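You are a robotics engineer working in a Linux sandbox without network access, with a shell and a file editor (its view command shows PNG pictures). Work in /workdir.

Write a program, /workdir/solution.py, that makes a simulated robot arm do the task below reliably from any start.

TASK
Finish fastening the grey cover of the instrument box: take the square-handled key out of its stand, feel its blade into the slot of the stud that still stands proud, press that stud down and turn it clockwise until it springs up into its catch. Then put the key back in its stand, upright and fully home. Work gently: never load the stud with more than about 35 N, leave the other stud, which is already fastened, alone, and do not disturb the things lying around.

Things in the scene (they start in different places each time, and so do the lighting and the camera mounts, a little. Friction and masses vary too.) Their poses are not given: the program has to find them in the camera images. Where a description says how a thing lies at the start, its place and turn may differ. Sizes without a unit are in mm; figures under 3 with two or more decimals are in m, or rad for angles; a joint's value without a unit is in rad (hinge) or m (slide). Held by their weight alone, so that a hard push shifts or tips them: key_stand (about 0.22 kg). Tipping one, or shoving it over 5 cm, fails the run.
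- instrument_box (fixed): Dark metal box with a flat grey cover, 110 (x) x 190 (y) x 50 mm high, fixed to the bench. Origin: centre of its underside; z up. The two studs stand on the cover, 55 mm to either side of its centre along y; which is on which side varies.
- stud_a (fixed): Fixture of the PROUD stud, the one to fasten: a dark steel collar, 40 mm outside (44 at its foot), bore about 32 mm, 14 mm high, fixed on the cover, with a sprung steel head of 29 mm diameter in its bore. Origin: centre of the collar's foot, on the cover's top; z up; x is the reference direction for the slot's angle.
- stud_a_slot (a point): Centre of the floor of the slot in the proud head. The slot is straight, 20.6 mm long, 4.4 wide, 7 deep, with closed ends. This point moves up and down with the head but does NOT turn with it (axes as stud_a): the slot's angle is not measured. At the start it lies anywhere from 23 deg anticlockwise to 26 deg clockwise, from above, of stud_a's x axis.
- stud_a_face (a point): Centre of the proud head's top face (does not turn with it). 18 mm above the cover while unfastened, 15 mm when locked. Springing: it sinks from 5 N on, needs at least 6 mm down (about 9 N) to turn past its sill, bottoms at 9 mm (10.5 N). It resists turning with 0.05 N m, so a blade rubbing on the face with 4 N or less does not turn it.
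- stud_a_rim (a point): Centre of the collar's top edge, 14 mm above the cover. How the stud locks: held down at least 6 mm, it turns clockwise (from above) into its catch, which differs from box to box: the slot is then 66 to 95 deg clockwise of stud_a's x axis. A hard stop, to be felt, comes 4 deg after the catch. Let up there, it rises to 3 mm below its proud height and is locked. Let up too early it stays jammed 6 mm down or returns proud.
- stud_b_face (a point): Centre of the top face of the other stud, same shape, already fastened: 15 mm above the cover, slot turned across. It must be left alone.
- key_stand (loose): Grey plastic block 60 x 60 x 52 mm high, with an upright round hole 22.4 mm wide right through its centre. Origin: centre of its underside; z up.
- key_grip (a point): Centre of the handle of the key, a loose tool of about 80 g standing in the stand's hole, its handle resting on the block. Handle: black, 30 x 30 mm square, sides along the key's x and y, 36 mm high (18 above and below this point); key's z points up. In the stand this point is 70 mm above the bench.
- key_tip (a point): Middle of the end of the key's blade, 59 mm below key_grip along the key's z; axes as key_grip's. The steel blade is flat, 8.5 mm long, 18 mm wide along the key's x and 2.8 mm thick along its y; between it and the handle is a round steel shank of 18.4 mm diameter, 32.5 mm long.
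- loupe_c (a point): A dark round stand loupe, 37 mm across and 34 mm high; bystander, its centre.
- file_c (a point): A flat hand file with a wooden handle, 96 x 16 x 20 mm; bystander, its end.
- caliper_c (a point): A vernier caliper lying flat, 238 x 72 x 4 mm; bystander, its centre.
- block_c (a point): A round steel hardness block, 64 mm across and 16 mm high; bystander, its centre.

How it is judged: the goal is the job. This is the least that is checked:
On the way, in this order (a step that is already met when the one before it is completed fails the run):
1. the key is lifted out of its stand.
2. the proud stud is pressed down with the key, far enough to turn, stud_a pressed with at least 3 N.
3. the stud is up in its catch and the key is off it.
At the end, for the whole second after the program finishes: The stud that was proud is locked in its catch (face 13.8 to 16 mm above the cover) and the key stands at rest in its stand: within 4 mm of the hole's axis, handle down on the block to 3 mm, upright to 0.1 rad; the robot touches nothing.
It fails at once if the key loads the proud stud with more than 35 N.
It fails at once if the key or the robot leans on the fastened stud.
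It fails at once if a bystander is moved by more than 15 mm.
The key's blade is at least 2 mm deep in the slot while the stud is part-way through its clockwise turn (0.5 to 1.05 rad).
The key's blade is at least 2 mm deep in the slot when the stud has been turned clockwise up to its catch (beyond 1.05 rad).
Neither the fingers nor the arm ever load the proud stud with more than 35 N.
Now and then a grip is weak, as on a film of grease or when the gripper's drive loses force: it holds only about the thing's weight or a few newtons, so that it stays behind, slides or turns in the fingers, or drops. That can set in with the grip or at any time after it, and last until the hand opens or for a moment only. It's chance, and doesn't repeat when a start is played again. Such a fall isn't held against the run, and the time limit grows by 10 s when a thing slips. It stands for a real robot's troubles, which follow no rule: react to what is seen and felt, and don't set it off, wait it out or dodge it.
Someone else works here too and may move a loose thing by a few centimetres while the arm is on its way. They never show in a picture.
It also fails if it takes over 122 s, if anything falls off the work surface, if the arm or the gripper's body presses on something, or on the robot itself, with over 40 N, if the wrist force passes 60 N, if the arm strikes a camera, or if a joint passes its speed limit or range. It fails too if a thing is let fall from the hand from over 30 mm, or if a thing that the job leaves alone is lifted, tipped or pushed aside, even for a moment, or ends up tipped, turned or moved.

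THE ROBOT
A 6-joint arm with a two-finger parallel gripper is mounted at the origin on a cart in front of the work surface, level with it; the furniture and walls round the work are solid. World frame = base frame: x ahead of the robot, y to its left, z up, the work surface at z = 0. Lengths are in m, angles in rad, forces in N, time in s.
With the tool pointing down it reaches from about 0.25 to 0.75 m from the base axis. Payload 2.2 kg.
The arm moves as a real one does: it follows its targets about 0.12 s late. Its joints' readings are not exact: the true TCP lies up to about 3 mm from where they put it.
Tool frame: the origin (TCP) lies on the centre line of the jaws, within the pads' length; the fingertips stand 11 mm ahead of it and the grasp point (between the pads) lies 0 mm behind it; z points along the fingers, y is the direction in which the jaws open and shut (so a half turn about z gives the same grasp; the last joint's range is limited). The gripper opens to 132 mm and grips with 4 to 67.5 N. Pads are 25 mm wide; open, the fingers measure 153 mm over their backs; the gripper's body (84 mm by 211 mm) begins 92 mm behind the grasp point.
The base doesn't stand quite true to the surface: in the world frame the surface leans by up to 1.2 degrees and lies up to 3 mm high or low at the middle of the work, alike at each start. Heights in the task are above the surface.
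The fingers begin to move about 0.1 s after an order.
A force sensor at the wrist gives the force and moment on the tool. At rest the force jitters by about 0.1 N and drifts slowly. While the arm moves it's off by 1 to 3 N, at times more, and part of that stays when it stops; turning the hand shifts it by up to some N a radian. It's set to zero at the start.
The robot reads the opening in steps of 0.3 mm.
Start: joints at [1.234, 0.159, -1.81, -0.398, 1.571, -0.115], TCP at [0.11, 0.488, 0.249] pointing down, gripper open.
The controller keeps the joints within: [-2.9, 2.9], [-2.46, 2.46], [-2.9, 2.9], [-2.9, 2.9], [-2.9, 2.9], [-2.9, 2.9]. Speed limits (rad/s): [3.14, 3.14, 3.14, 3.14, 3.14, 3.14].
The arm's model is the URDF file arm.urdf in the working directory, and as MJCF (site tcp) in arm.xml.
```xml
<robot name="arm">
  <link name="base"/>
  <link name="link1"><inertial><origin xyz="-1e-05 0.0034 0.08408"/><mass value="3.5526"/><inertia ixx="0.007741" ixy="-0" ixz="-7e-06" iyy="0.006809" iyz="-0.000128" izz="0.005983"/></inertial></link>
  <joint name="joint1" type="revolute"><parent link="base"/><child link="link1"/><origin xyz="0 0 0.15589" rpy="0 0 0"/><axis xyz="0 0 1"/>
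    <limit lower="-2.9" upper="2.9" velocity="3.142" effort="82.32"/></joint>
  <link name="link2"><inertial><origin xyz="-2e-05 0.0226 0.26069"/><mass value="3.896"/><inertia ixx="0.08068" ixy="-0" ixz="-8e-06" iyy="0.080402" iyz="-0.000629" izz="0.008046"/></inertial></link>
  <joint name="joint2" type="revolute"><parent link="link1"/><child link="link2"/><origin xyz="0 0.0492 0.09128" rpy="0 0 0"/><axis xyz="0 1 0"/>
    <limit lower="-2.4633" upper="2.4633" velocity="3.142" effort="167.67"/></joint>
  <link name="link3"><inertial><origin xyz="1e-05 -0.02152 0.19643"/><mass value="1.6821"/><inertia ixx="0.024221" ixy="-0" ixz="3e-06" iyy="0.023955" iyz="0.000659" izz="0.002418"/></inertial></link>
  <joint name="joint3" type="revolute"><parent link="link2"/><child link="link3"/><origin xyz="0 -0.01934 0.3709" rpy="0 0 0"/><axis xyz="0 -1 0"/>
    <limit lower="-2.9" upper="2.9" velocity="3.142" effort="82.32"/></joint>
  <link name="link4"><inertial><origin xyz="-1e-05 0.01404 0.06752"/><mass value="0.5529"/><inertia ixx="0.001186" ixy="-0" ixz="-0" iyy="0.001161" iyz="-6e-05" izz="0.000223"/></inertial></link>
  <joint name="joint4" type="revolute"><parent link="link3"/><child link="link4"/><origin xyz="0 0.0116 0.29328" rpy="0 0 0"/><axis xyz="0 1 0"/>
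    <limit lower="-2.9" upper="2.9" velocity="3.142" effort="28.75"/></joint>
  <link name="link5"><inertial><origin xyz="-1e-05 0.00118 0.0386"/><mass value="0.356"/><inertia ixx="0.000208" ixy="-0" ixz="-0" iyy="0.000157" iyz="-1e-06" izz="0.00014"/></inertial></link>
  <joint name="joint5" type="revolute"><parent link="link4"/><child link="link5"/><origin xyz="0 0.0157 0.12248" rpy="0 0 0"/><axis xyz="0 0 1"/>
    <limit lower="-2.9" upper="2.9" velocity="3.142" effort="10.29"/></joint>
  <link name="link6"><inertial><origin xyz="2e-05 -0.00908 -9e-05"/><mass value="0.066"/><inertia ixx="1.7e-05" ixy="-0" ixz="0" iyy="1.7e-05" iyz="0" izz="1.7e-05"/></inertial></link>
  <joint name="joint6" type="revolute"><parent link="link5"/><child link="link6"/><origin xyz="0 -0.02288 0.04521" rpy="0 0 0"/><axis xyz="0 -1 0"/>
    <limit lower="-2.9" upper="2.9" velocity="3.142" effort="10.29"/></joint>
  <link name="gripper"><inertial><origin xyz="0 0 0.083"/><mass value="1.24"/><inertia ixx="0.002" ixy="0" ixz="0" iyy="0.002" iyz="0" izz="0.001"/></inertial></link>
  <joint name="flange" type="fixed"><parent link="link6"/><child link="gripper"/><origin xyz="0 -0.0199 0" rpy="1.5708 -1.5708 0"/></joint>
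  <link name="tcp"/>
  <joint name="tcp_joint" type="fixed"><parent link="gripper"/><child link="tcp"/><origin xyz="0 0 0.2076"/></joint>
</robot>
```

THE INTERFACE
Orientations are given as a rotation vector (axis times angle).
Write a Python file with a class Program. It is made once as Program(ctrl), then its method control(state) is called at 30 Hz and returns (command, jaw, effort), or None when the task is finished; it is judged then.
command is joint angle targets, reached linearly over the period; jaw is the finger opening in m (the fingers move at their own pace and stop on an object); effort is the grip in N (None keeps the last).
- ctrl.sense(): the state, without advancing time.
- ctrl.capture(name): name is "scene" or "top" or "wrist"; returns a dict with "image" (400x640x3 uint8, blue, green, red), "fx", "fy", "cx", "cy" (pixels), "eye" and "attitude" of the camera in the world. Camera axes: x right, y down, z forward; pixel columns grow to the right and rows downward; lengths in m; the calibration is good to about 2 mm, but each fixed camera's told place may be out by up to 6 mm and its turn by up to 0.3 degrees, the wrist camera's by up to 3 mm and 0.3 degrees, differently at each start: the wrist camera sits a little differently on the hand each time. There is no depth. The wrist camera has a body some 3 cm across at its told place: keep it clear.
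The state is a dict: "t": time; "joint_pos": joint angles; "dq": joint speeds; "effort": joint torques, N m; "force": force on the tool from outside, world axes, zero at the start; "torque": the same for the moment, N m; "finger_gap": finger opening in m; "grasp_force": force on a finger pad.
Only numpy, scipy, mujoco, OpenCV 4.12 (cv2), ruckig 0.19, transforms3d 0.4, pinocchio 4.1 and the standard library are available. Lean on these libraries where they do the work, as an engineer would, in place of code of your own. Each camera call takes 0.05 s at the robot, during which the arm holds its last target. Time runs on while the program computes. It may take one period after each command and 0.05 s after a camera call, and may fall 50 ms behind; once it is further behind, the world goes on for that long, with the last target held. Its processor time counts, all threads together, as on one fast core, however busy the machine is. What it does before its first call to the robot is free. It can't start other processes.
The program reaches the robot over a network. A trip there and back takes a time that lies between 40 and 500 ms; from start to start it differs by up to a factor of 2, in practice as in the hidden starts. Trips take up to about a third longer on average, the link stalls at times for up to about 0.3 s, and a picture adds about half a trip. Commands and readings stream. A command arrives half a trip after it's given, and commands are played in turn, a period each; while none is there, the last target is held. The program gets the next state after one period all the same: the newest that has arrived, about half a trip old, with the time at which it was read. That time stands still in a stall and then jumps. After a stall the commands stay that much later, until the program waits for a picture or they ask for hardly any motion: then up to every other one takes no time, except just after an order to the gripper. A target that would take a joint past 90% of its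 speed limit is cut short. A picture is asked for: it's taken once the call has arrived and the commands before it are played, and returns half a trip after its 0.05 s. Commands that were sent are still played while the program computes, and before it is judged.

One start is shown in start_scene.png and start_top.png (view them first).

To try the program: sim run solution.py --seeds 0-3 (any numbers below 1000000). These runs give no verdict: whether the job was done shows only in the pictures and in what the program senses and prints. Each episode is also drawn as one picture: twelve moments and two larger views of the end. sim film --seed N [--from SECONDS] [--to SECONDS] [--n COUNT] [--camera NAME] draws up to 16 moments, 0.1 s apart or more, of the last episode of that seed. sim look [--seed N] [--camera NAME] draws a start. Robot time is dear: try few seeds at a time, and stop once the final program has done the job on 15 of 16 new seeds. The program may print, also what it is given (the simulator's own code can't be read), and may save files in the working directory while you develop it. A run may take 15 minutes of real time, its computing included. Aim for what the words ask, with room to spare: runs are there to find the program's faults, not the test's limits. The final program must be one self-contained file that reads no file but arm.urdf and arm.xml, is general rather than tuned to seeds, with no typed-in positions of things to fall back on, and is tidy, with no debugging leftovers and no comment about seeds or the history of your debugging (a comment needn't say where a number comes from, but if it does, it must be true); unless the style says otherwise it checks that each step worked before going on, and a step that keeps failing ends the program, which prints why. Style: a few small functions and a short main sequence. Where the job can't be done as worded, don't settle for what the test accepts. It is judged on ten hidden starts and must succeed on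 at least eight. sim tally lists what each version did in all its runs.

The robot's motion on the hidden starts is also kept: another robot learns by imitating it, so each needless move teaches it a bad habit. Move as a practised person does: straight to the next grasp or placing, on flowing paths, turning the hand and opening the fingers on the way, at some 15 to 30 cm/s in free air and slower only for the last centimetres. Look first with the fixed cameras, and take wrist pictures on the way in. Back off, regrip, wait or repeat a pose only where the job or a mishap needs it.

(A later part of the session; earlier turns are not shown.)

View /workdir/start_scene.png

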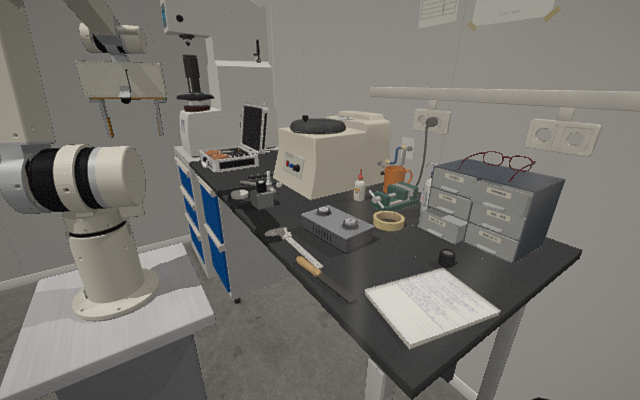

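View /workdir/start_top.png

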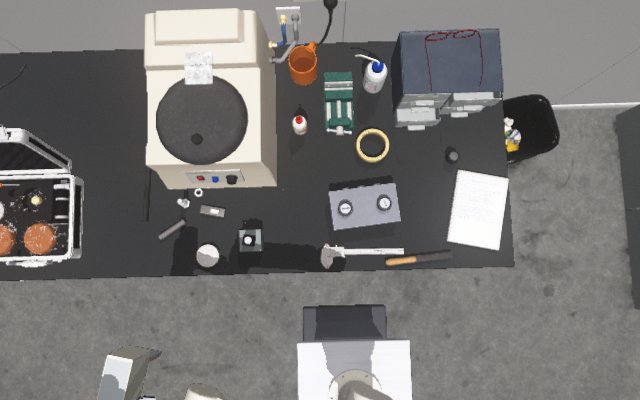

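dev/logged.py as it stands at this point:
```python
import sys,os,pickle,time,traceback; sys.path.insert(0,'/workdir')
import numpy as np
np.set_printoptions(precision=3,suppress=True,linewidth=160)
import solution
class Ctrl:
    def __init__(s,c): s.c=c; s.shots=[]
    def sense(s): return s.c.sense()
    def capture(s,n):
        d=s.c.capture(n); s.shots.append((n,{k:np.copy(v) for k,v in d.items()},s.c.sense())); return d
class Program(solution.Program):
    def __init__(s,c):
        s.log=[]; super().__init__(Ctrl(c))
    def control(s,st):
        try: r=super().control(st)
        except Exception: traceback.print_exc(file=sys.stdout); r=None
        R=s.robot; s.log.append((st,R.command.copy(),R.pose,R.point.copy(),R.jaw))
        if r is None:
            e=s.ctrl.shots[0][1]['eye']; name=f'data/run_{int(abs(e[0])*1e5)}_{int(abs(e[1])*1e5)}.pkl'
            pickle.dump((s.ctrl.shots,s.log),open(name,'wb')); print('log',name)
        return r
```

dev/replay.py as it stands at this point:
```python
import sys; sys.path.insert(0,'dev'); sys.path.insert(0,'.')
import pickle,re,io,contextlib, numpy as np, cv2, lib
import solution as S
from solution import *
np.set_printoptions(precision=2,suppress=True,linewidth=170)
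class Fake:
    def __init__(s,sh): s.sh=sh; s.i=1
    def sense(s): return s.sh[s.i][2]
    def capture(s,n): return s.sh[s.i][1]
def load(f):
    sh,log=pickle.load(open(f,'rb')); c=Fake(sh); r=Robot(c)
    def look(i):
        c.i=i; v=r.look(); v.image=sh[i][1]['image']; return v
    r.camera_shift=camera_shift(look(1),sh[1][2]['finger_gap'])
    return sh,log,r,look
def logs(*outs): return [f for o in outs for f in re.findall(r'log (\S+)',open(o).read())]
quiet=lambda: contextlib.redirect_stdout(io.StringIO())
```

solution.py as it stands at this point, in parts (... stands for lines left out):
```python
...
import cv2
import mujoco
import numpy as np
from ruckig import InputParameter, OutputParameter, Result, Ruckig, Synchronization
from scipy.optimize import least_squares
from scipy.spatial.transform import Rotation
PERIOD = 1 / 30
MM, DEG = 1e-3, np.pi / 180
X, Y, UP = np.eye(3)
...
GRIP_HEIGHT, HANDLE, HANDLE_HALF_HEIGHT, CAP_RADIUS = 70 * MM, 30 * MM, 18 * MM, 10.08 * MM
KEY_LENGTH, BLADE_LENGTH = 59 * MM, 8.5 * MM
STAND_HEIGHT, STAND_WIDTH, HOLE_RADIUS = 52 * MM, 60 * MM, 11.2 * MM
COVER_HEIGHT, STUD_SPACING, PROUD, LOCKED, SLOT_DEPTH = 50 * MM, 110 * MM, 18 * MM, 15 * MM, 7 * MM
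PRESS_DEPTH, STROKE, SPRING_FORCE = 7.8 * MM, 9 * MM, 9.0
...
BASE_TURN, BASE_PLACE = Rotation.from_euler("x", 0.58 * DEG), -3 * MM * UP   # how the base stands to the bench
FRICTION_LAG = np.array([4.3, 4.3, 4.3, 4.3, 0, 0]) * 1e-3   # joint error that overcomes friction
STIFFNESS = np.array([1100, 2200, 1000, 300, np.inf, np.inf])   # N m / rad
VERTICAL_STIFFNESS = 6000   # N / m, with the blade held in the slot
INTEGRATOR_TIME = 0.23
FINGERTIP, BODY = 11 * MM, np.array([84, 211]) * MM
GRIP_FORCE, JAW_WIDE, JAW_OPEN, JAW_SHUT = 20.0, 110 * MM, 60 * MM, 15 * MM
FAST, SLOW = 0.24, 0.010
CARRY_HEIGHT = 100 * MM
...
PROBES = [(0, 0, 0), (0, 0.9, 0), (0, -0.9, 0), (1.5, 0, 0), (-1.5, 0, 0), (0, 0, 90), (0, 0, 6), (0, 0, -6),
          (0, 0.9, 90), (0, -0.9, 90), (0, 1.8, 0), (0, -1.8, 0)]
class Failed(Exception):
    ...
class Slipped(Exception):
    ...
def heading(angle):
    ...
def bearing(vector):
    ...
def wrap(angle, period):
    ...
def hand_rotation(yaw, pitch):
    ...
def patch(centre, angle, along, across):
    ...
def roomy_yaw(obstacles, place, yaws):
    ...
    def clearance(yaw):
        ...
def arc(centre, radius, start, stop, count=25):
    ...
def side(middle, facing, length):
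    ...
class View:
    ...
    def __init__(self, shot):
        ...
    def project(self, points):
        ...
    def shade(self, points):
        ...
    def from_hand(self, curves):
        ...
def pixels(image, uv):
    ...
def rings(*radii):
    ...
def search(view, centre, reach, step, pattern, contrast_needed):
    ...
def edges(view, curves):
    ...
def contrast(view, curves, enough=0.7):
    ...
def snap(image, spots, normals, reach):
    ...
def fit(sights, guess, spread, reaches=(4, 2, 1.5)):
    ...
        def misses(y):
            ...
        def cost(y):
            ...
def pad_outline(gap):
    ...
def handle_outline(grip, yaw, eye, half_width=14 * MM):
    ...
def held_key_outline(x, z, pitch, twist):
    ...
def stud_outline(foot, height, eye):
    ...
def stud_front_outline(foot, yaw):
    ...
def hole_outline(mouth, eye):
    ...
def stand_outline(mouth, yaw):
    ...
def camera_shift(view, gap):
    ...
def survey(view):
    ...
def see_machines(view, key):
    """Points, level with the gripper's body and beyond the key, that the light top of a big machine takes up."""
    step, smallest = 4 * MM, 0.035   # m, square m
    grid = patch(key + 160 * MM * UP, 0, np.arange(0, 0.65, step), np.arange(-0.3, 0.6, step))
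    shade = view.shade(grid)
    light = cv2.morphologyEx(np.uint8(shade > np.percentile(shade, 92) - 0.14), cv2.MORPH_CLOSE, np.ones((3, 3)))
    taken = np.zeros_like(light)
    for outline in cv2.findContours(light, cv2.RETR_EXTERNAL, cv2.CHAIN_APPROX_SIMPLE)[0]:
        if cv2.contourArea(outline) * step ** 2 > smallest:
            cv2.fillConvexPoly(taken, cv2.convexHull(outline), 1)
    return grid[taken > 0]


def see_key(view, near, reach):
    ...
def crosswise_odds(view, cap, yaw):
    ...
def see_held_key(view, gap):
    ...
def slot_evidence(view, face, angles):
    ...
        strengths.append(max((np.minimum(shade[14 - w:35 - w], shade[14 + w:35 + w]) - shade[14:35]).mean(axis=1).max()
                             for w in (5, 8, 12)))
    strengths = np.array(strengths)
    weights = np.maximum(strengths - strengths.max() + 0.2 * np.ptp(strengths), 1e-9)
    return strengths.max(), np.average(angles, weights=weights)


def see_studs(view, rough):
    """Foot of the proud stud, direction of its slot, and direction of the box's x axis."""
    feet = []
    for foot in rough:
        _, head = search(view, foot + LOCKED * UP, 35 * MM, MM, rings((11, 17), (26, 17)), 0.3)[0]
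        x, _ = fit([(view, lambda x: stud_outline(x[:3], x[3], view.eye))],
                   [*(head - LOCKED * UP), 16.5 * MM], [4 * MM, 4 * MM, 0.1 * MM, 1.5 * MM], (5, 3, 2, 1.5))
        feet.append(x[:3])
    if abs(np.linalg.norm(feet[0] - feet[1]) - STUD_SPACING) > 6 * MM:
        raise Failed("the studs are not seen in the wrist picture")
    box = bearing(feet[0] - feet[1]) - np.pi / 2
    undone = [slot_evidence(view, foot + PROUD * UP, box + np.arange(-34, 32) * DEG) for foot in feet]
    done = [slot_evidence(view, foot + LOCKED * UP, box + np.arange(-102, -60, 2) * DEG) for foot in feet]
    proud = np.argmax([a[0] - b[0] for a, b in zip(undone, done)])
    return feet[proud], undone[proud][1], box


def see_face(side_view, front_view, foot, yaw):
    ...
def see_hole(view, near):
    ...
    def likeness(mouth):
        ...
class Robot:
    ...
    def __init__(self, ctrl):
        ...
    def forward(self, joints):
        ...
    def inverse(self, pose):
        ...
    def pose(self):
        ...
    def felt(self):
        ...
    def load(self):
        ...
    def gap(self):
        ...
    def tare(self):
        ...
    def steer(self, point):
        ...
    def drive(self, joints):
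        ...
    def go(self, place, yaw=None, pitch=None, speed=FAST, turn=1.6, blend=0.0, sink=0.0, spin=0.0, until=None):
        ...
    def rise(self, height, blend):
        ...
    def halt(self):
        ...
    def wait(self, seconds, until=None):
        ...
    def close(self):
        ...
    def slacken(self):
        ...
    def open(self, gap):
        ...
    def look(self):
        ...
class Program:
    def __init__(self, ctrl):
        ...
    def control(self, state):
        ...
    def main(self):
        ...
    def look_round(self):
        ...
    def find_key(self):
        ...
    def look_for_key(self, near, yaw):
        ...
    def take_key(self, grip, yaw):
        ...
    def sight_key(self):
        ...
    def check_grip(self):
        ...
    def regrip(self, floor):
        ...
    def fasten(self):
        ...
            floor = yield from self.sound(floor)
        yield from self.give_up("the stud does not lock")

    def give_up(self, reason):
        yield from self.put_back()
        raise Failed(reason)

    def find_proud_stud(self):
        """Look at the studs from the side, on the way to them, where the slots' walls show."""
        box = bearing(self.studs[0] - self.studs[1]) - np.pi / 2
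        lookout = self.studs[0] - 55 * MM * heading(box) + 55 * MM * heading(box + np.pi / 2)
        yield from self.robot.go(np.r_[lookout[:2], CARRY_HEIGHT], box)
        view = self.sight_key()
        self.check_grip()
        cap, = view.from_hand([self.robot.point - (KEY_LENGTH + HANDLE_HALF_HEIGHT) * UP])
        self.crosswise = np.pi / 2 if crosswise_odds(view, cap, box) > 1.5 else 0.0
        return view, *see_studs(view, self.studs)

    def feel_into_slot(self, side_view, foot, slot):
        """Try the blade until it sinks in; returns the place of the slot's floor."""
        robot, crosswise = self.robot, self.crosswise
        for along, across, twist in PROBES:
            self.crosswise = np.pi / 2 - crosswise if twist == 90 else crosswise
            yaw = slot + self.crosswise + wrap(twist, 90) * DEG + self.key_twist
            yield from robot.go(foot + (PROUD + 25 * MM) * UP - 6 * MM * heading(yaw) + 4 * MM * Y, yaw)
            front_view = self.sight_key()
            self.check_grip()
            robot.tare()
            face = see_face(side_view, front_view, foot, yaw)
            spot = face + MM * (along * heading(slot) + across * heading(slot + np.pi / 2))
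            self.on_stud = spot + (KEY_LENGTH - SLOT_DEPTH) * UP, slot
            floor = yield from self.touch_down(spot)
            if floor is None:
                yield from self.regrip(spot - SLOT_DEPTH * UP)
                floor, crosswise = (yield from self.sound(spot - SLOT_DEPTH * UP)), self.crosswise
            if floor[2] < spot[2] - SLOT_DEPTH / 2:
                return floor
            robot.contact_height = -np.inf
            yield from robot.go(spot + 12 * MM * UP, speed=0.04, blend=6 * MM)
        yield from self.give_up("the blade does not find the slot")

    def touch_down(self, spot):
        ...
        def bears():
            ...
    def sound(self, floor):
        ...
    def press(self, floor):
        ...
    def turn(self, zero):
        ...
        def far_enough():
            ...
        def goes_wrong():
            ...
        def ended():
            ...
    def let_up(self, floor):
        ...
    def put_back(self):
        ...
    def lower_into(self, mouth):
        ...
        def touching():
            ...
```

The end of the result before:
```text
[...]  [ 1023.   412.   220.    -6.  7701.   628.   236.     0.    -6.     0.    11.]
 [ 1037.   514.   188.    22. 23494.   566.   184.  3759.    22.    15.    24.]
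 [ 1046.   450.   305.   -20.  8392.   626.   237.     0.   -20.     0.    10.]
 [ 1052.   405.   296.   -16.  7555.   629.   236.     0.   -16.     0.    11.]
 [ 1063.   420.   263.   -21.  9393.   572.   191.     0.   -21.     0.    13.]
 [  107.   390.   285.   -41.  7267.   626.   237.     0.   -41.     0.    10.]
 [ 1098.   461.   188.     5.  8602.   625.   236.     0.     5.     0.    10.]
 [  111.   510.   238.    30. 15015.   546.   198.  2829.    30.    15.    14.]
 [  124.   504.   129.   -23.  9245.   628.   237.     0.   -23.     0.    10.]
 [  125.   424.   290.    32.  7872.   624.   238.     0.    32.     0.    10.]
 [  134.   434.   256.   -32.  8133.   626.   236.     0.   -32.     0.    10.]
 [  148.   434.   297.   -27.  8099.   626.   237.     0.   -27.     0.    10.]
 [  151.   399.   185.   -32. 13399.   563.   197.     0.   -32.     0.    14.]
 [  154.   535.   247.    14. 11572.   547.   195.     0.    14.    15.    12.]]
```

```bash
cd /workdir && sed -i -E "s/np.percentile\(shade, 92\) - 0.14\)/np.percentile(shade, 92) - 0.1)/" solution.py; grep -n percentile solution.py; for s in 308 1092 1066 1025; do sim run dev/logged.py --seeds $s; done 2>&1 | tee f4.txt
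```

```text
274:    light = cv2.morphologyEx(np.uint8(shade > np.percentile(shade, 92) - 0.1), cv2.MORPH_CLOSE, np.ones((3, 3)))
seed 308: ran (28.72 s, 0.28 s of it while the program computed)
  peaks (forces smoothed over 0.04 s; joint_speed as a share of its limit): {'wrist_N': 10.77, 'joint_speed': 0.54}
  printed:
    Done: the stud is locked and the key is in its stand.
    log data/run_38412_7112.pkl
seed 308 drawn, picture: /workdir/pics/film_64_308.png
1 run
seed 1092: ran (31.58 s, 0.36 s of it while the program computed)
  peaks (forces smoothed over 0.04 s; joint_speed as a share of its limit): {'wrist_N': 11.34, 'joint_speed': 0.36}
  printed:
    Done: the stud is locked and the key is in its stand.
    log data/run_38010_6232.pkl
seed 1092 drawn, picture: /workdir/pics/film_65_1092.png
1 run
seed 1066: ran (8.86 s, 0.16 s of it while the program computed)
  peaks (forces smoothed over 0.04 s; joint_speed as a share of its limit): {'wrist_N': 1.87, 'joint_speed': 0.29}
  printed:
    Stopped: the studs are not seen in the wrist picture
    log data/run_39277_8240.pkl
seed 1066 drawn, picture: /workdir/pics/film_66_1066.png
1 run
seed 1025: ran (29.97 s, 0.38 s of it while the program computed)
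  peaks (forces smoothed over 0.04 s; joint_speed as a share of its limit): {'wrist_N': 10.23, 'joint_speed': 0.4}
  printed:
    Done: the stud is locked and the key is in its stand.
    log data/run_39522_9362.pkl
seed 1025 drawn, picture: /workdir/pics/film_67_1025.png
1 run
```

```bash
cd /workdir && python3 - <<'EOF'
import sys; sys.path.insert(0,'dev')
from replay import *
sh,log,r,look=load('data/run_39277_8240.pkl')
g,st=survey(View(sh[0][1])); print(st*1e3)
v=look(3); im=cv2.resize(v.image,None,fx=2,fy=2)
for foot in st:
    c=search(v, foot + LOCKED * UP, 35 * MM, MM, rings((11, 17), (26, 17)), 0.3); print(c)
    head=c[0][1]
    x,m=fit([(v, lambda x: stud_outline(x[:3], x[3], v.eye))],[*(head - LOCKED * UP), 16.5 * MM], [4 * MM, 4 * MM, 0.1 * MM, 1.5 * MM], (5, 3, 2, 1.5)); print(x*1e3,m)
    for u in v.project(np.vstack(stud_outline(x[:3],x[3],v.eye))): cv2.circle(im,tuple((u*2+.5).astype(int)),1,(0,0,255),-1)
    cv2.circle(im,tuple((v.project(foot+LOCKED*UP)*2).astype(int)),3,(0,255,0),-1)
cv2.imwrite('data/a.png',im)
EOF
```

View /workdir/data/a.png

View /workdir/pics/film_64_308.png

```text
[[452.  62.  50.]
 [442. -46.  50.]]
[(np.float32(0.912344), array([0.45, 0.07, 0.07])), (np.float32(0.2675088), array([0.47, 0.09, 0.07])), (np.float32(0.2108647), array([0.47, 0.04, 0.07])), (np.float32(0.20359367), array([0.44, 0.05, 0.07])), (np.float32(0.20166457), array([0.44, 0.1 , 0.07]))]
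[445.54  64.27  50.01  17.23] 0.9666666666666667
[(np.float32(0.8397087), array([ 0.44, -0.04,  0.07])), (np.float32(0.2946769), array([ 0.46, -0.07,  0.07])), (np.float32(0.28222573), array([ 0.45, -0.01,  0.07])), (np.float32(0.27245498), array([ 0.43, -0.01,  0.07])), (np.float32(0.20451185), array([ 0.44, -0.07,  0.07]))]
[438.37 -39.14  50.    20.98] 0.2
```

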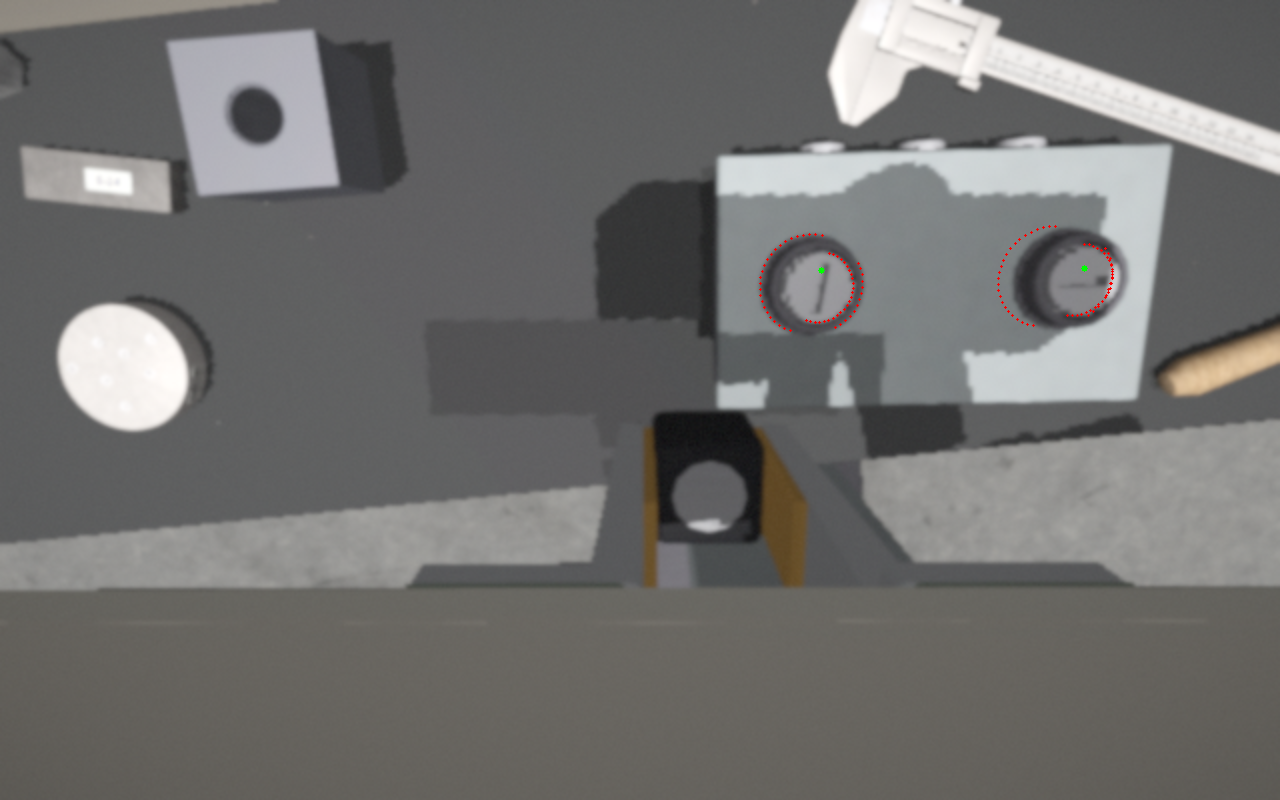

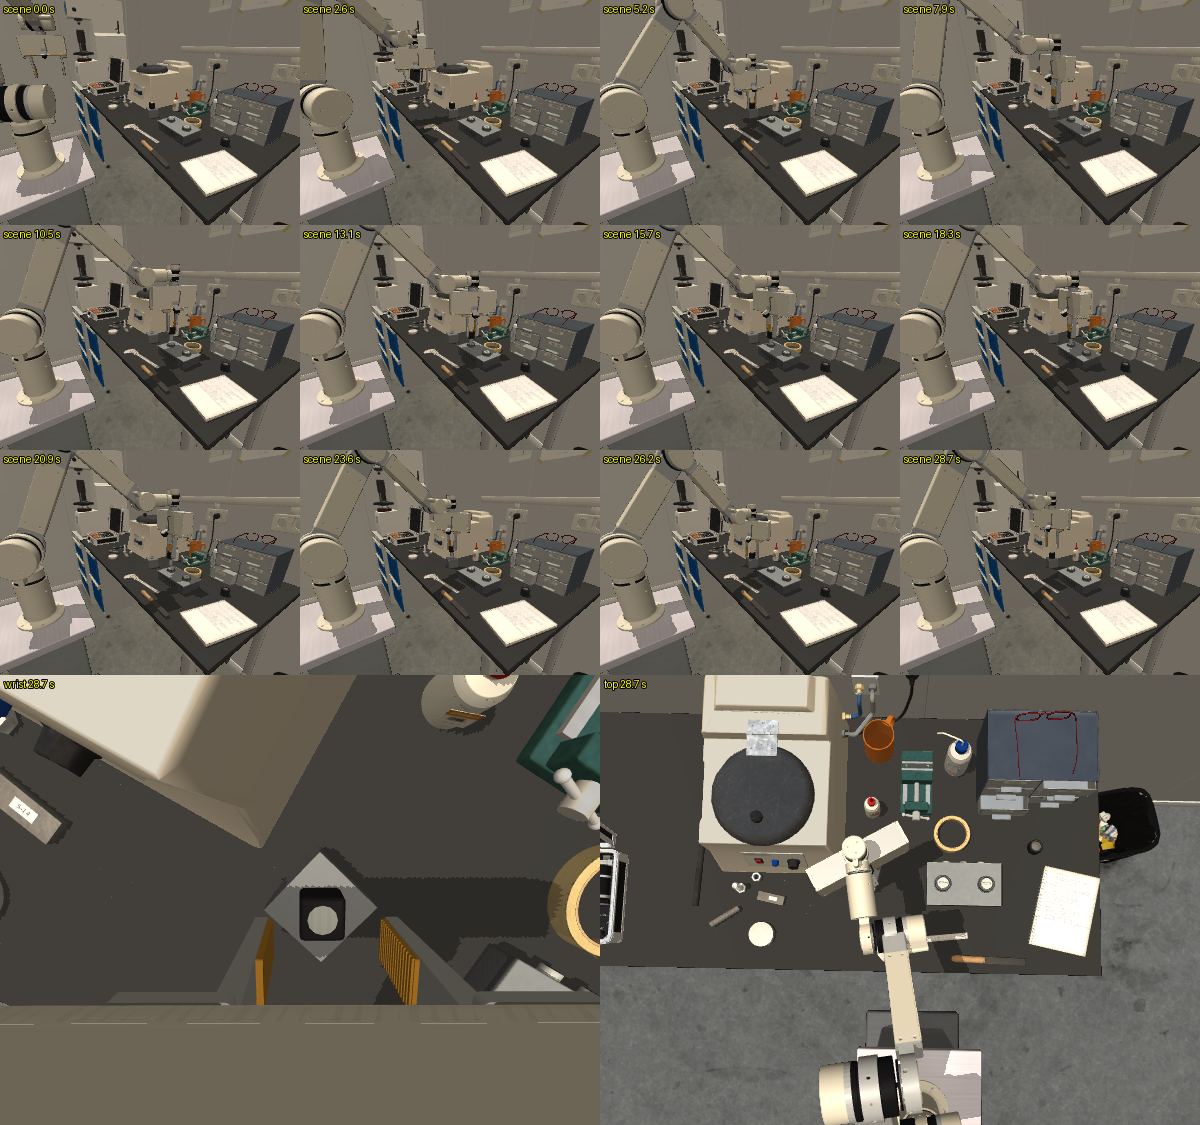

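```bash
cd /workdir && cat > dev/studs2.py <<'EOF'
import sys,glob,os,time; sys.path.insert(0,'dev')
from replay import *
def F(v,foot): return fit([(v, lambda x: stud_outline(x[:3], x[3], v.eye))],[*foot, 16.5 * MM], [4 * MM, 4 * MM, 0.1 * MM, 1.5 * MM], (5, 3, 2, 1.5))
for f in sorted(glob.glob('data/run_*.pkl'),key=os.path.getmtime):
    sh,log,r,look=load(f); g,st=survey(View(sh[0][1]))
    idx=[i for i in range(3,len(sh)) if abs(sh[i][2]['finger_gap']-.03)<.001]
    if not idx: continue
    v=look(idx[0]); old=[];new=[];off=[]
    for foot in st:
        head=search(v, foot + LOCKED * UP, 35 * MM, MM, rings((11, 17), (26, 17)), 0.3)[0][1]; f0=head-LOCKED*UP
        old.append(F(v,f0))
        far=heading(bearing(f0-v.eye))
        f1=max((f0+k*MM*far for k in range(-2,9)),key=lambda p:contrast(v,stud_outline(p,16.5*MM,v.eye),0.3))
        new.append(F(v,f1)); off.append([(f1-f0)@far*1e3,(new[-1][0][:3]-f0)@far*1e3])
    sp=lambda o:np.linalg.norm(o[0][0][:3]-o[1][0][:3])*1e3
    print(f[9:-4].ljust(11),f'old {old[0][1]:.2f} {old[1][1]:.2f} {sp(old):.1f} new {new[0][1]:.2f} {new[1][1]:.2f} {sp(new):.1f}',np.ravel(off).round(1))
EOF
python3 dev/studs2.py
```

```text
38722_6747  old 0.97 0.98 109.6 new 0.97 0.98 109.6 [ 0.  -0.1  1.   1.3]
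40311_9823  old 0.97 0.95 109.9 new 0.97 0.95 109.9 [1.  0.7 1.  0.2]
40289_8749  old 0.97 0.78 109.8 new 0.97 0.78 109.7 [ 1.   1.5  0.  -0.7]
38910_8029  old 0.93 0.93 110.2 new 0.93 0.93 110.2 [1.  0.7 2.  1.4]
40436_7981  old 0.87 0.88 109.8 new 0.87 0.88 109.8 [ 0.   0.2  0.  -0.1]
40509_8566  old 0.98 0.95 109.9 new 0.98 0.95 109.9 [ 0.   0.4  0.  -0. ]
37944_8618  old 0.97 0.95 109.7 new 0.97 0.95 109.7 [ 0.  -0.1  1.   1.7]
36954_6220  old 0.93 0.95 109.6 new 0.93 0.95 109.6 [0.  0.1 1.  1.7]
37396_8199  old 0.97 0.97 109.8 new 0.97 0.97 109.8 [0.  0.4 2.  2.3]
38248_8521  old 0.95 0.95 110.0 new 0.95 0.95 110.0 [1.  0.7 1.  1.5]
37048_9998  old 0.88 0.92 109.9 new 0.88 0.93 109.9 [0.  0.  1.  1.7]
40467_8812  old 0.92 0.90 110.0 new 0.90 0.90 110.0 [1.  0.8 1.  0.1]
39813_7116  old 0.88 0.92 109.5 new 0.87 0.92 109.5 [1.  0.8 2.  2.5]
37404_9241  old 0.90 0.95 109.9 new 0.90 0.97 109.8 [0.  0.3 2.  1.8]
37523_7189  old 0.95 0.97 109.7 new 0.95 0.97 109.7 [0.  0.2 1.  1.9]
38031_7293  old 0.97 0.97 110.0 new 0.97 0.97 110.0 [1.  0.5 2.  1.9]
39022_9131  old 0.87 0.73 110.3 new 0.88 0.73 110.3 [ 1.   1.8  0.  -0.6]
36982_6591  old 0.85 0.77 109.5 new 0.85 0.77 109.5 [ 1.   1.4  0.  -1.2]
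40914_8393  old 1.00 0.90 110.0 new 1.00 0.90 110.0 [1.  1.2 1.  0.2]
37787_7556  old 0.97 0.90 110.2 new 0.97 0.90 110.2 [0.  0.8 1.  0.3]
38409_9159  old 0.98 0.88 110.3 new 0.98 0.88 110.3 [1.  1.3 1.  0.7]
37557_8178  old 0.95 0.90 109.9 new 0.95 0.88 109.9 [1.  0.6 1.  0.2]
38981_8920  old 0.95 0.92 109.7 new 0.95 0.92 109.7 [0.  0.2 1.  1.6]
39241_8486  old 0.92 0.93 109.9 new 0.92 0.93 109.9 [0.  0.3 2.  2.1]
37318_7783  old 0.87 0.72 110.2 new 0.87 0.72 110.2 [ 0.   0.8  0.  -0.7]
38799_9778  old 0.95 0.88 109.9 new 0.95 0.90 109.9 [1.  0.7 1.  0.5]
39309_7500  old 0.87 0.85 109.3 new 0.87 0.85 109.3 [0.  0.5 2.  2.4]
39374_7226  old 0.90 0.78 109.5 new 0.90 0.78 109.5 [ 1.   1.1  0.  -0.6]
38412_7112  old 0.90 0.95 109.7 new 0.90 0.93 109.7 [0.  0.1 1.  1.7]
38010_6232  old 0.97 0.93 110.1 new 0.97 0.93 110.1 [ 0.   0.5  0.  -0.2]
39277_8240  old 0.97 0.20 103.7 new 0.97 0.93 109.9 [1.  0.8 7.  7.3]
39522_9362  old 0.92 0.88 110.2 new 0.92 0.88 110.2 [ 1.   1.2  0.  -0.4]
```

```bash
cd /workdir && python3 - <<'EOF'
s=open('solution.py').read()
def between(a,b,new):
    global s
    i=s.index(a); j=s.index(b,i); s=s[:i]+new+s[j:]
between('def see_studs','    box = bearing(feet[0]','''def see_foot(view, near):
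    """Centre of the foot of a stud's collar."""
    height = (PROUD + LOCKED) / 2
    _, head = search(view, near + LOCKED * UP, 35 * MM, MM, rings((11, 17), (26, 17)), 0.3)[0]
    guess = max((head - LOCKED * UP + further * MM * heading(bearing(head - view.eye)) for further in range(-2, 11)),
                key=lambda foot: contrast(view, stud_outline(foot, height, view.eye), 0.3))
    x, _ = fit([(view, lambda x: stud_outline(x[:3], x[3], view.eye))],
               [*guess, height], [4 * MM, 4 * MM, 0.1 * MM, 1.5 * MM], (5, 3, 2, 1.5))
    return x[:3]


def see_studs(view, rough):
    """Foot of the proud stud, direction of its slot and direction of the box's x axis, or None."""
    feet = [see_foot(view, near) for near in rough]
    if abs(np.linalg.norm(feet[0] - feet[1]) - STUD_SPACING) > 3 * MM:
        return None
''')
between('    def find_proud_stud','    def feel_into_slot','''    def find_proud_stud(self):
        """Look at the studs from the side, on the way to them, where the slots' walls show."""
        box = bearing(self.studs[0] - self.studs[1]) - np.pi / 2
        for back, left in (55, 55), (75, 25), (45, 0):
            lookout = self.studs[0] + MM * (left * heading(box + np.pi / 2) - back * heading(box))
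            yield from self.robot.go(np.r_[lookout[:2], CARRY_HEIGHT], box)
            view = self.sight_key()
            self.check_grip()
            cap, = view.from_hand([self.robot.point - (KEY_LENGTH + HANDLE_HALF_HEIGHT) * UP])
            self.crosswise = np.pi / 2 if crosswise_odds(view, cap, box) > 1.5 else 0.0
            seen = see_studs(view, self.studs)
            if seen:
                return view, *seen
        yield from self.give_up("the studs are not seen in the wrist pictures")

''')
open('solution.py','w').write(s)
EOF
awk 'length>120{print FILENAME": "FNR": "length}' solution.py; sim run solution.py --seeds 1066; sed -n 1,50p solution.py; sed -n '/^def survey/,/^def see_held/p' solution.py
```

```text
seed 1066: ran (26.47 s, 0.16 s of it while the program computed)
  peaks (forces smoothed over 0.04 s; joint_speed as a share of its limit): {'wrist_N': 9.68, 'joint_speed': 0.4}
  printed:
    Done: the stud is locked and the key is in its stand.
seed 1066 drawn, picture: /workdir/pics/film_68_1066.png
1 run
"""Fasten the proud quarter-turn stud of the instrument box with the key, then put the key back.

All places are in the bench frame: the base frame, levelled to the work surface.
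"""
import cv2
import mujoco
import numpy as np
from ruckig import InputParameter, OutputParameter, Result, Ruckig, Synchronization
from scipy.optimize import least_squares
from scipy.spatial.transform import Rotation

PERIOD = 1 / 30
MM, DEG = 1e-3, np.pi / 180
X, Y, UP = np.eye(3)

# Sizes of the things
GRIP_HEIGHT, HANDLE, HANDLE_HALF_HEIGHT, CAP_RADIUS = 70 * MM, 30 * MM, 18 * MM, 10.08 * MM
KEY_LENGTH, BLADE_LENGTH = 59 * MM, 8.5 * MM
STAND_HEIGHT, STAND_WIDTH, HOLE_RADIUS = 52 * MM, 60 * MM, 11.2 * MM
COVER_HEIGHT, STUD_SPACING, PROUD, LOCKED, SLOT_DEPTH = 50 * MM, 110 * MM, 18 * MM, 15 * MM, 7 * MM
PRESS_DEPTH, STROKE, SPRING_FORCE = 7.8 * MM, 9 * MM, 9.0

# The robot
BASE_TURN, BASE_PLACE = Rotation.from_euler("x", 0.58 * DEG), -3 * MM * UP   # how the base stands to the bench
FRICTION_LAG = np.array([4.3, 4.3, 4.3, 4.3, 0, 0]) * 1e-3   # joint error that overcomes friction
STIFFNESS = np.array([1100, 2200, 1000, 300, np.inf, np.inf])   # N m / rad
VERTICAL_STIFFNESS = 6000   # N / m, with the blade held in the slot
INTEGRATOR_TIME = 0.23
FINGERTIP, BODY = 11 * MM, np.array([84, 211]) * MM
GRIP_FORCE, JAW_WIDE, JAW_OPEN, JAW_SHUT = 20.0, 110 * MM, 60 * MM, 15 * MM
FAST, SLOW = 0.24, 0.010
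CARRY_HEIGHT = 100 * MM

# Where to try the blade, in turn: mm along the slot, mm across it, degrees of twist
PROBES = [(0, 0, 0), (0, 0.9, 0), (0, -0.9, 0), (1.5, 0, 0), (-1.5, 0, 0), (0, 0, 90), (0, 0, 6), (0, 0, -6),
          (0, 0.9, 90), (0, -0.9, 90), (0, 1.8, 0), (0, -1.8, 0)]


class Failed(Exception):
    """A step keeps failing, or trying it again will not help."""


class Slipped(Exception):
    """The key has left the fingers or sits badly between them."""


# ---------------------------------------------------------------- geometry

def heading(angle):
    return np.array([np.cos(angle), np.sin(angle), 0.0])
def survey(view):
    """Rough places of the key's grip and of the studs' feet (left one first), from above."""
    ahead, reach = 0.45 * X, 0.45
    score, key = search(view, ahead + 75 * MM * UP, reach, 2 * MM, rings((5, 14.5), (24, 14.5), (24, 46)), 0.4)[0]
    heads = search(view, ahead + (COVER_HEIGHT + LOCKED) * UP, reach, 2 * MM, rings((10, 18), (26, 18)), 0.3)
    pairs = [(score_a + score_b, a, b) for score_a, a in heads for score_b, b in heads
             if a[1] > b[1] and abs(np.linalg.norm(a - b) - STUD_SPACING) < 9 * MM]
    if score < 0.6 or not pairs:
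        raise Failed("the key and the two studs are not all seen from above")
    return np.r_[key[:2], GRIP_HEIGHT], np.array(max(pairs, key=lambda pair: pair[0])[1:]) - LOCKED * UP


def see_machines(view, key):
    """Points, level with the gripper's body and beyond the key, that the light top of a big machine takes up."""
    step, smallest = 4 * MM, 0.035   # m, square m
    grid = patch(key + 160 * MM * UP, 0, np.arange(0, 0.65, step), np.arange(-0.3, 0.6, step))
    shade = view.shade(grid)
    light = cv2.morphologyEx(np.uint8(shade > np.percentile(shade, 92) - 0.1), cv2.MORPH_CLOSE, np.ones((3, 3)))
    taken = np.zeros_like(light)
    for outline in cv2.findContours(light, cv2.RETR_EXTERNAL, cv2.CHAIN_APPROX_SIMPLE)[0]:
        if cv2.contourArea(outline) * step ** 2 > smallest:
            cv2.fillConvexPoly(taken, cv2.convexHull(outline), 1)
    return grid[taken > 0]


def see_key(view, near, reach):
    """Grip point and yaw (to a quarter turn) of an upright key, or None."""
    score, cap = search(view, near + HANDLE_HALF_HEIGHT * UP, reach, MM, rings((8, 12)), 0.6)[0]
    grip = cap - HANDLE_HALF_HEIGHT * UP
    yaw = max(np.arange(-45, 45, 3) * DEG, key=lambda a: contrast(view, handle_outline(grip, a, view.eye)[1:]))
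    x, match = fit([(view, lambda x: handle_outline(x[:3], x[3], view.eye, x[4]))],
                   [*grip, yaw, 14 * MM], [5 * MM, 5 * MM, 0.1 * MM, 0.2, 0.5 * MM])
    return (x[:3], x[3]) if score > 0.7 and match > 0.4 else None


def crosswise_odds(view, cap, yaw):
    """Odds that the blade lies across `yaw`, not along it: the brushing marks on the key's cap run across the blade."""
    ticks = np.arange(-16, 17) * MM / 2
    across, along = np.gradient(cv2.GaussianBlur(view.shade(patch(cap, yaw, ticks, ticks)), (0, 0), 1.5))
    even = cv2.dilate(np.hypot(across, along), np.ones((3, 3))) < 0.006
    return (np.sum(across[even] ** 2) + 1e-4) / (np.sum(along[even] ** 2) + 1e-4)


def see_held_key(view, gap):
```

```bash
cd /workdir && md5sum solution.py && sim run solution.py --seeds 320-325 2>&1 | tee g1.txt | grep -v 'drawn\|printed' | sed 's/(forces smoothed.*limit)//'
```

```text
a828f3489048eade4fe8730c5e7a5881  solution.py
seed 320: ran (31.18 s, 0.17 s of it while the program computed)
  peaks : {'wrist_N': 10.5, 'joint_speed': 0.54}
    Done: the stud is locked and the key is in its stand.
seed 321: ran (30.36 s, 0.21 s of it while the program computed)
  peaks : {'wrist_N': 10.6, 'joint_speed': 0.34}
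    Done: the stud is locked and the key is in its stand.
seed 322: ran (27.37 s, 0.26 s of it while the program computed)
  peaks : {'wrist_N': 10.12, 'joint_speed': 0.54}
    Done: the stud is locked and the key is in its stand.
seed 323: ran (30.2 s, 0.34 s of it while the program computed)
  peaks : {'wrist_N': 9.49, 'joint_speed': 0.4}
    Done: the stud is locked and the key is in its stand.
seed 324: ran (26.71 s, 0.23 s of it while the program computed)
  peaks : {'wrist_N': 10.02, 'joint_speed': 0.35}
    Done: the stud is locked and the key is in its stand.
seed 325: ran (29.38 s, 0.21 s of it while the program computed)
  peaks : {'wrist_N': 9.57, 'joint_speed': 0.25}
    Done: the stud is locked and the key is in its stand.
6 run
```

```bash
cd /workdir && sim run solution.py --seeds 326-330 2>&1 | tee g2.txt | grep -v 'drawn\|printed' | sed 's/(forces smoothed.*limit)//'
```

```text
seed 326: ran (27.69 s, 0.22 s of it while the program computed)
  peaks : {'wrist_N': 10.74, 'joint_speed': 0.35}
    Done: the stud is locked and the key is in its stand.
seed 327: ran (41.99 s, 0.37 s of it while the program computed)
  peaks : {'wrist_N': 12.03, 'joint_speed': 0.36}
    Slip: the key has shifted in the fingers
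    Done: the stud is locked and the key is in its stand.
seed 328: ran (24.82 s, 0.23 s of it while the program computed)
  peaks : {'wrist_N': 10.65, 'joint_speed': 0.4}
    Done: the stud is locked and the key is in its stand.
seed 329: ran (35.41 s, 0.27 s of it while the program computed)
  peaks : {'wrist_N': 18.13, 'joint_speed': 0.43}
    Taking a fresh hold of the key.
    Done: the stud is locked and the key is in its stand.
seed 330: ran (28.17 s, 0.29 s of it while the program computed)
  peaks : {'wrist_N': 19.95, 'joint_speed': 0.31}
    Done: the stud is locked and the key is in its stand.
5 run
```

```bash
cd /workdir && sim run solution.py --seeds 331-335 2>&1 | tee g3.txt | grep -v 'drawn\|printed' | sed 's/(forces smoothed.*limit)//'; python3 - <<'EOF'
import re,cv2,numpy as np
fs=[m for o in ('g1.txt','g2.txt','g3.txt') for m in re.findall(r'picture: (\S+)',open('/workdir/'+o).read())]
T=[]
for f in fs:
    im=cv2.imread(f); w=im[675:,:600][170:350,230:410]; t=im[675:,600:][160:280,290:430]
    c=np.hstack([cv2.resize(w,(180,240-0))[:240] if 0 else cv2.copyMakeBorder(w,30,30,0,0,0),cv2.resize(t,None,fx=2,fy=2,interpolation=cv2.INTER_CUBIC)])
    cv2.putText(c,f[-7:-4],(5,20),0,.7,(0,255,255),2); T.append(c)
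cv2.imwrite('/workdir/data/a.png',np.vstack([np.hstack(T[k*4:k*4+4]) for k in range(4)]))
EOF
sim tally | tail -4
```

View /workdir/data/a.png

```text
seed 331: ran (31.23 s, 0.22 s of it while the program computed)
  peaks : {'wrist_N': 12.82, 'joint_speed': 0.42}
    Done: the stud is locked and the key is in its stand.
seed 332: ran (35.81 s, 0.16 s of it while the program computed)
  peaks : {'wrist_N': 9.67, 'joint_speed': 0.39}
    Slip: the key has left the fingers
    Done: the stud is locked and the key is in its stand.
seed 333: ran (30.7 s, 0.41 s of it while the program computed)
  peaks : {'wrist_N': 9.7, 'joint_speed': 0.34}
    Slip: the key has left the fingers
    Done: the stud is locked and the key is in its stand.
seed 334: ran (30.72 s, 0.28 s of it while the program computed)
  peaks : {'wrist_N': 11.37, 'joint_speed': 0.38}
    Done: the stud is locked and the key is in its stand.
seed 335: ran (31.28 s, 0.21 s of it while the program computed)
  peaks : {'wrist_N': 11.36, 'joint_speed': 0.42}
    Done: the stud is locked and the key is in its stand.
5 run
version 11, dev/iF.py: 2 runs, on seeds 215; peak wrist force 18 N, highest fall 31 mm, largest shift of a thing to be left alone 0 mm
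version 12, dev/iB.py: 2 runs, on seeds 216; peak wrist force 18 N, highest fall 1 mm, largest shift of a thing to be left alone 0 mm
version 13, solution.py: 12 runs, on seeds 300-311; peak wrist force 42 N, highest fall 0 mm, largest shift of a thing to be left alone 0 mm
version 14, solution.py as it stands: 17 runs, on seeds 320-335,1066; peak wrist force 20 N, highest fall 0 mm, largest shift of a thing to be left alone 0 mm
```

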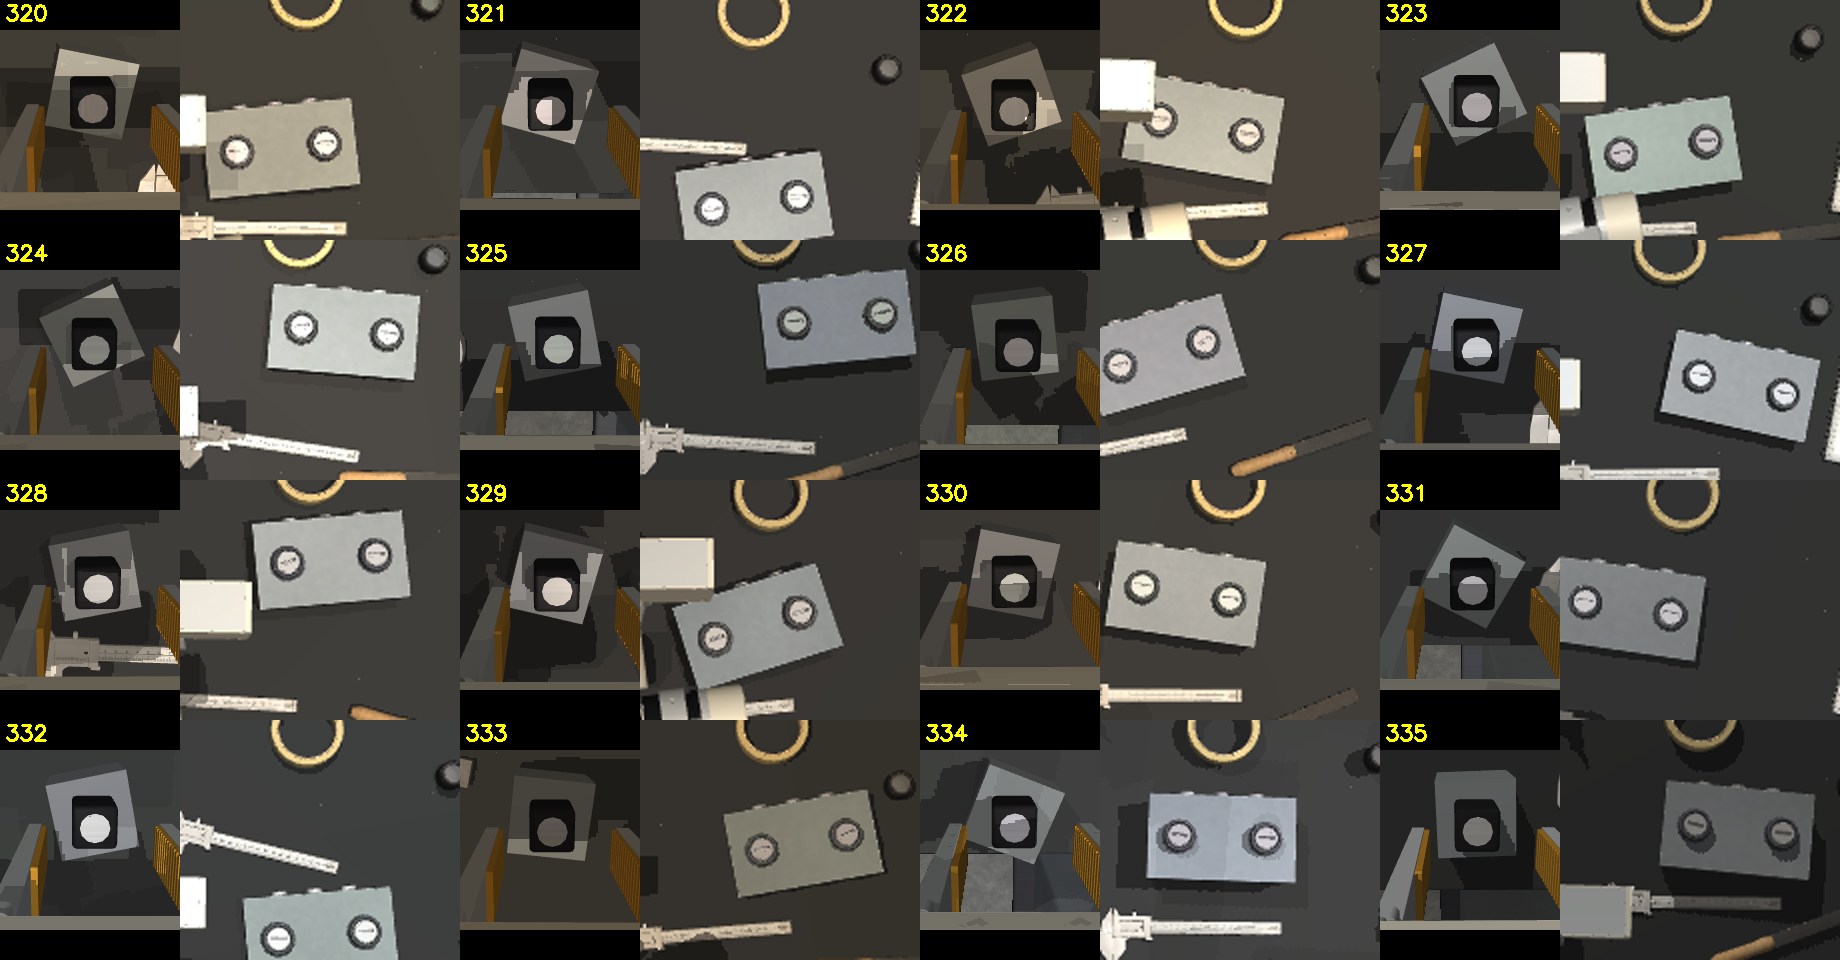

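```bash
cd /workdir && md5sum solution.py && grep -n 'print(\|#' solution.py; grep -n -i 'seed\|debug\|open(' solution.py; wc -l solution.py; python3 - <<'EOF'
import ast,re
s=open('/workdir/solution.py').read(); t=ast.parse(s)
names={n.name for n in ast.walk(t) if isinstance(n,(ast.FunctionDef,ast.ClassDef))}|{n.id for n in ast.walk(t) if isinstance(n,ast.Name) and isinstance(n.ctx,ast.Store)}
print('used once:',[n for n in names if len(re.findall(r'\b'+n+r'\b',s))<2])
EOF
rm -f a.txt b.txt; mv f?.txt g?.txt data/
```

```text
a828f3489048eade4fe8730c5e7a5881  solution.py
16:# Sizes of the things
23:# The robot
24:BASE_TURN, BASE_PLACE = Rotation.from_euler("x", 0.58 * DEG), -3 * MM * UP   # how the base stands to the bench
25:FRICTION_LAG = np.array([4.3, 4.3, 4.3, 4.3, 0, 0]) * 1e-3   # joint error that overcomes friction
26:STIFFNESS = np.array([1100, 2200, 1000, 300, np.inf, np.inf])   # N m / rad
27:VERTICAL_STIFFNESS = 6000   # N / m, with the blade held in the slot
34:# Where to try the blade, in turn: mm along the slot, mm across it, degrees of twist
47:# ---------------------------------------------------------------- geometry
90:# ---------------------------------------------------------------- pictures
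185:# ---------------------------------------------------------------- outlines of the things
244:# ---------------------------------------------------------------- finding the things
271:    step, smallest = 4 * MM, 0.035   # m, square m
369:# ---------------------------------------------------------------- the robot
526:# ---------------------------------------------------------------- the job
531:        self.studs = self.mouth = None        # rough feet of the studs; mouth of the stand's hole
532:        self.in_stand = self.on_stud = None   # the key's (grip point, yaw) in either place
535:        self.crosswise = 0.0                  # a quarter turn if the blade lies across the fingers
544:            print("Done: the stud is locked and the key is in its stand.")
547:            print("Stopped:", reason)
566:                print("Slip:", what)
576:    # ------------------------------------------------------------ holding the key
642:        print("Taking a fresh hold of the key.")
653:    # ------------------------------------------------------------ the stud
797:    # ------------------------------------------------------------ the stand
498:            yield from self.open(HANDLE + 14 * MM)
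508:    def open(self, gap):
646:        yield from robot.open(JAW_WIDE if self.crosswise else robot.gap + 9 * MM)
814:        yield from robot.open(JAW_OPEN)
838 solution.py
used once: ['control', 'Program']
```

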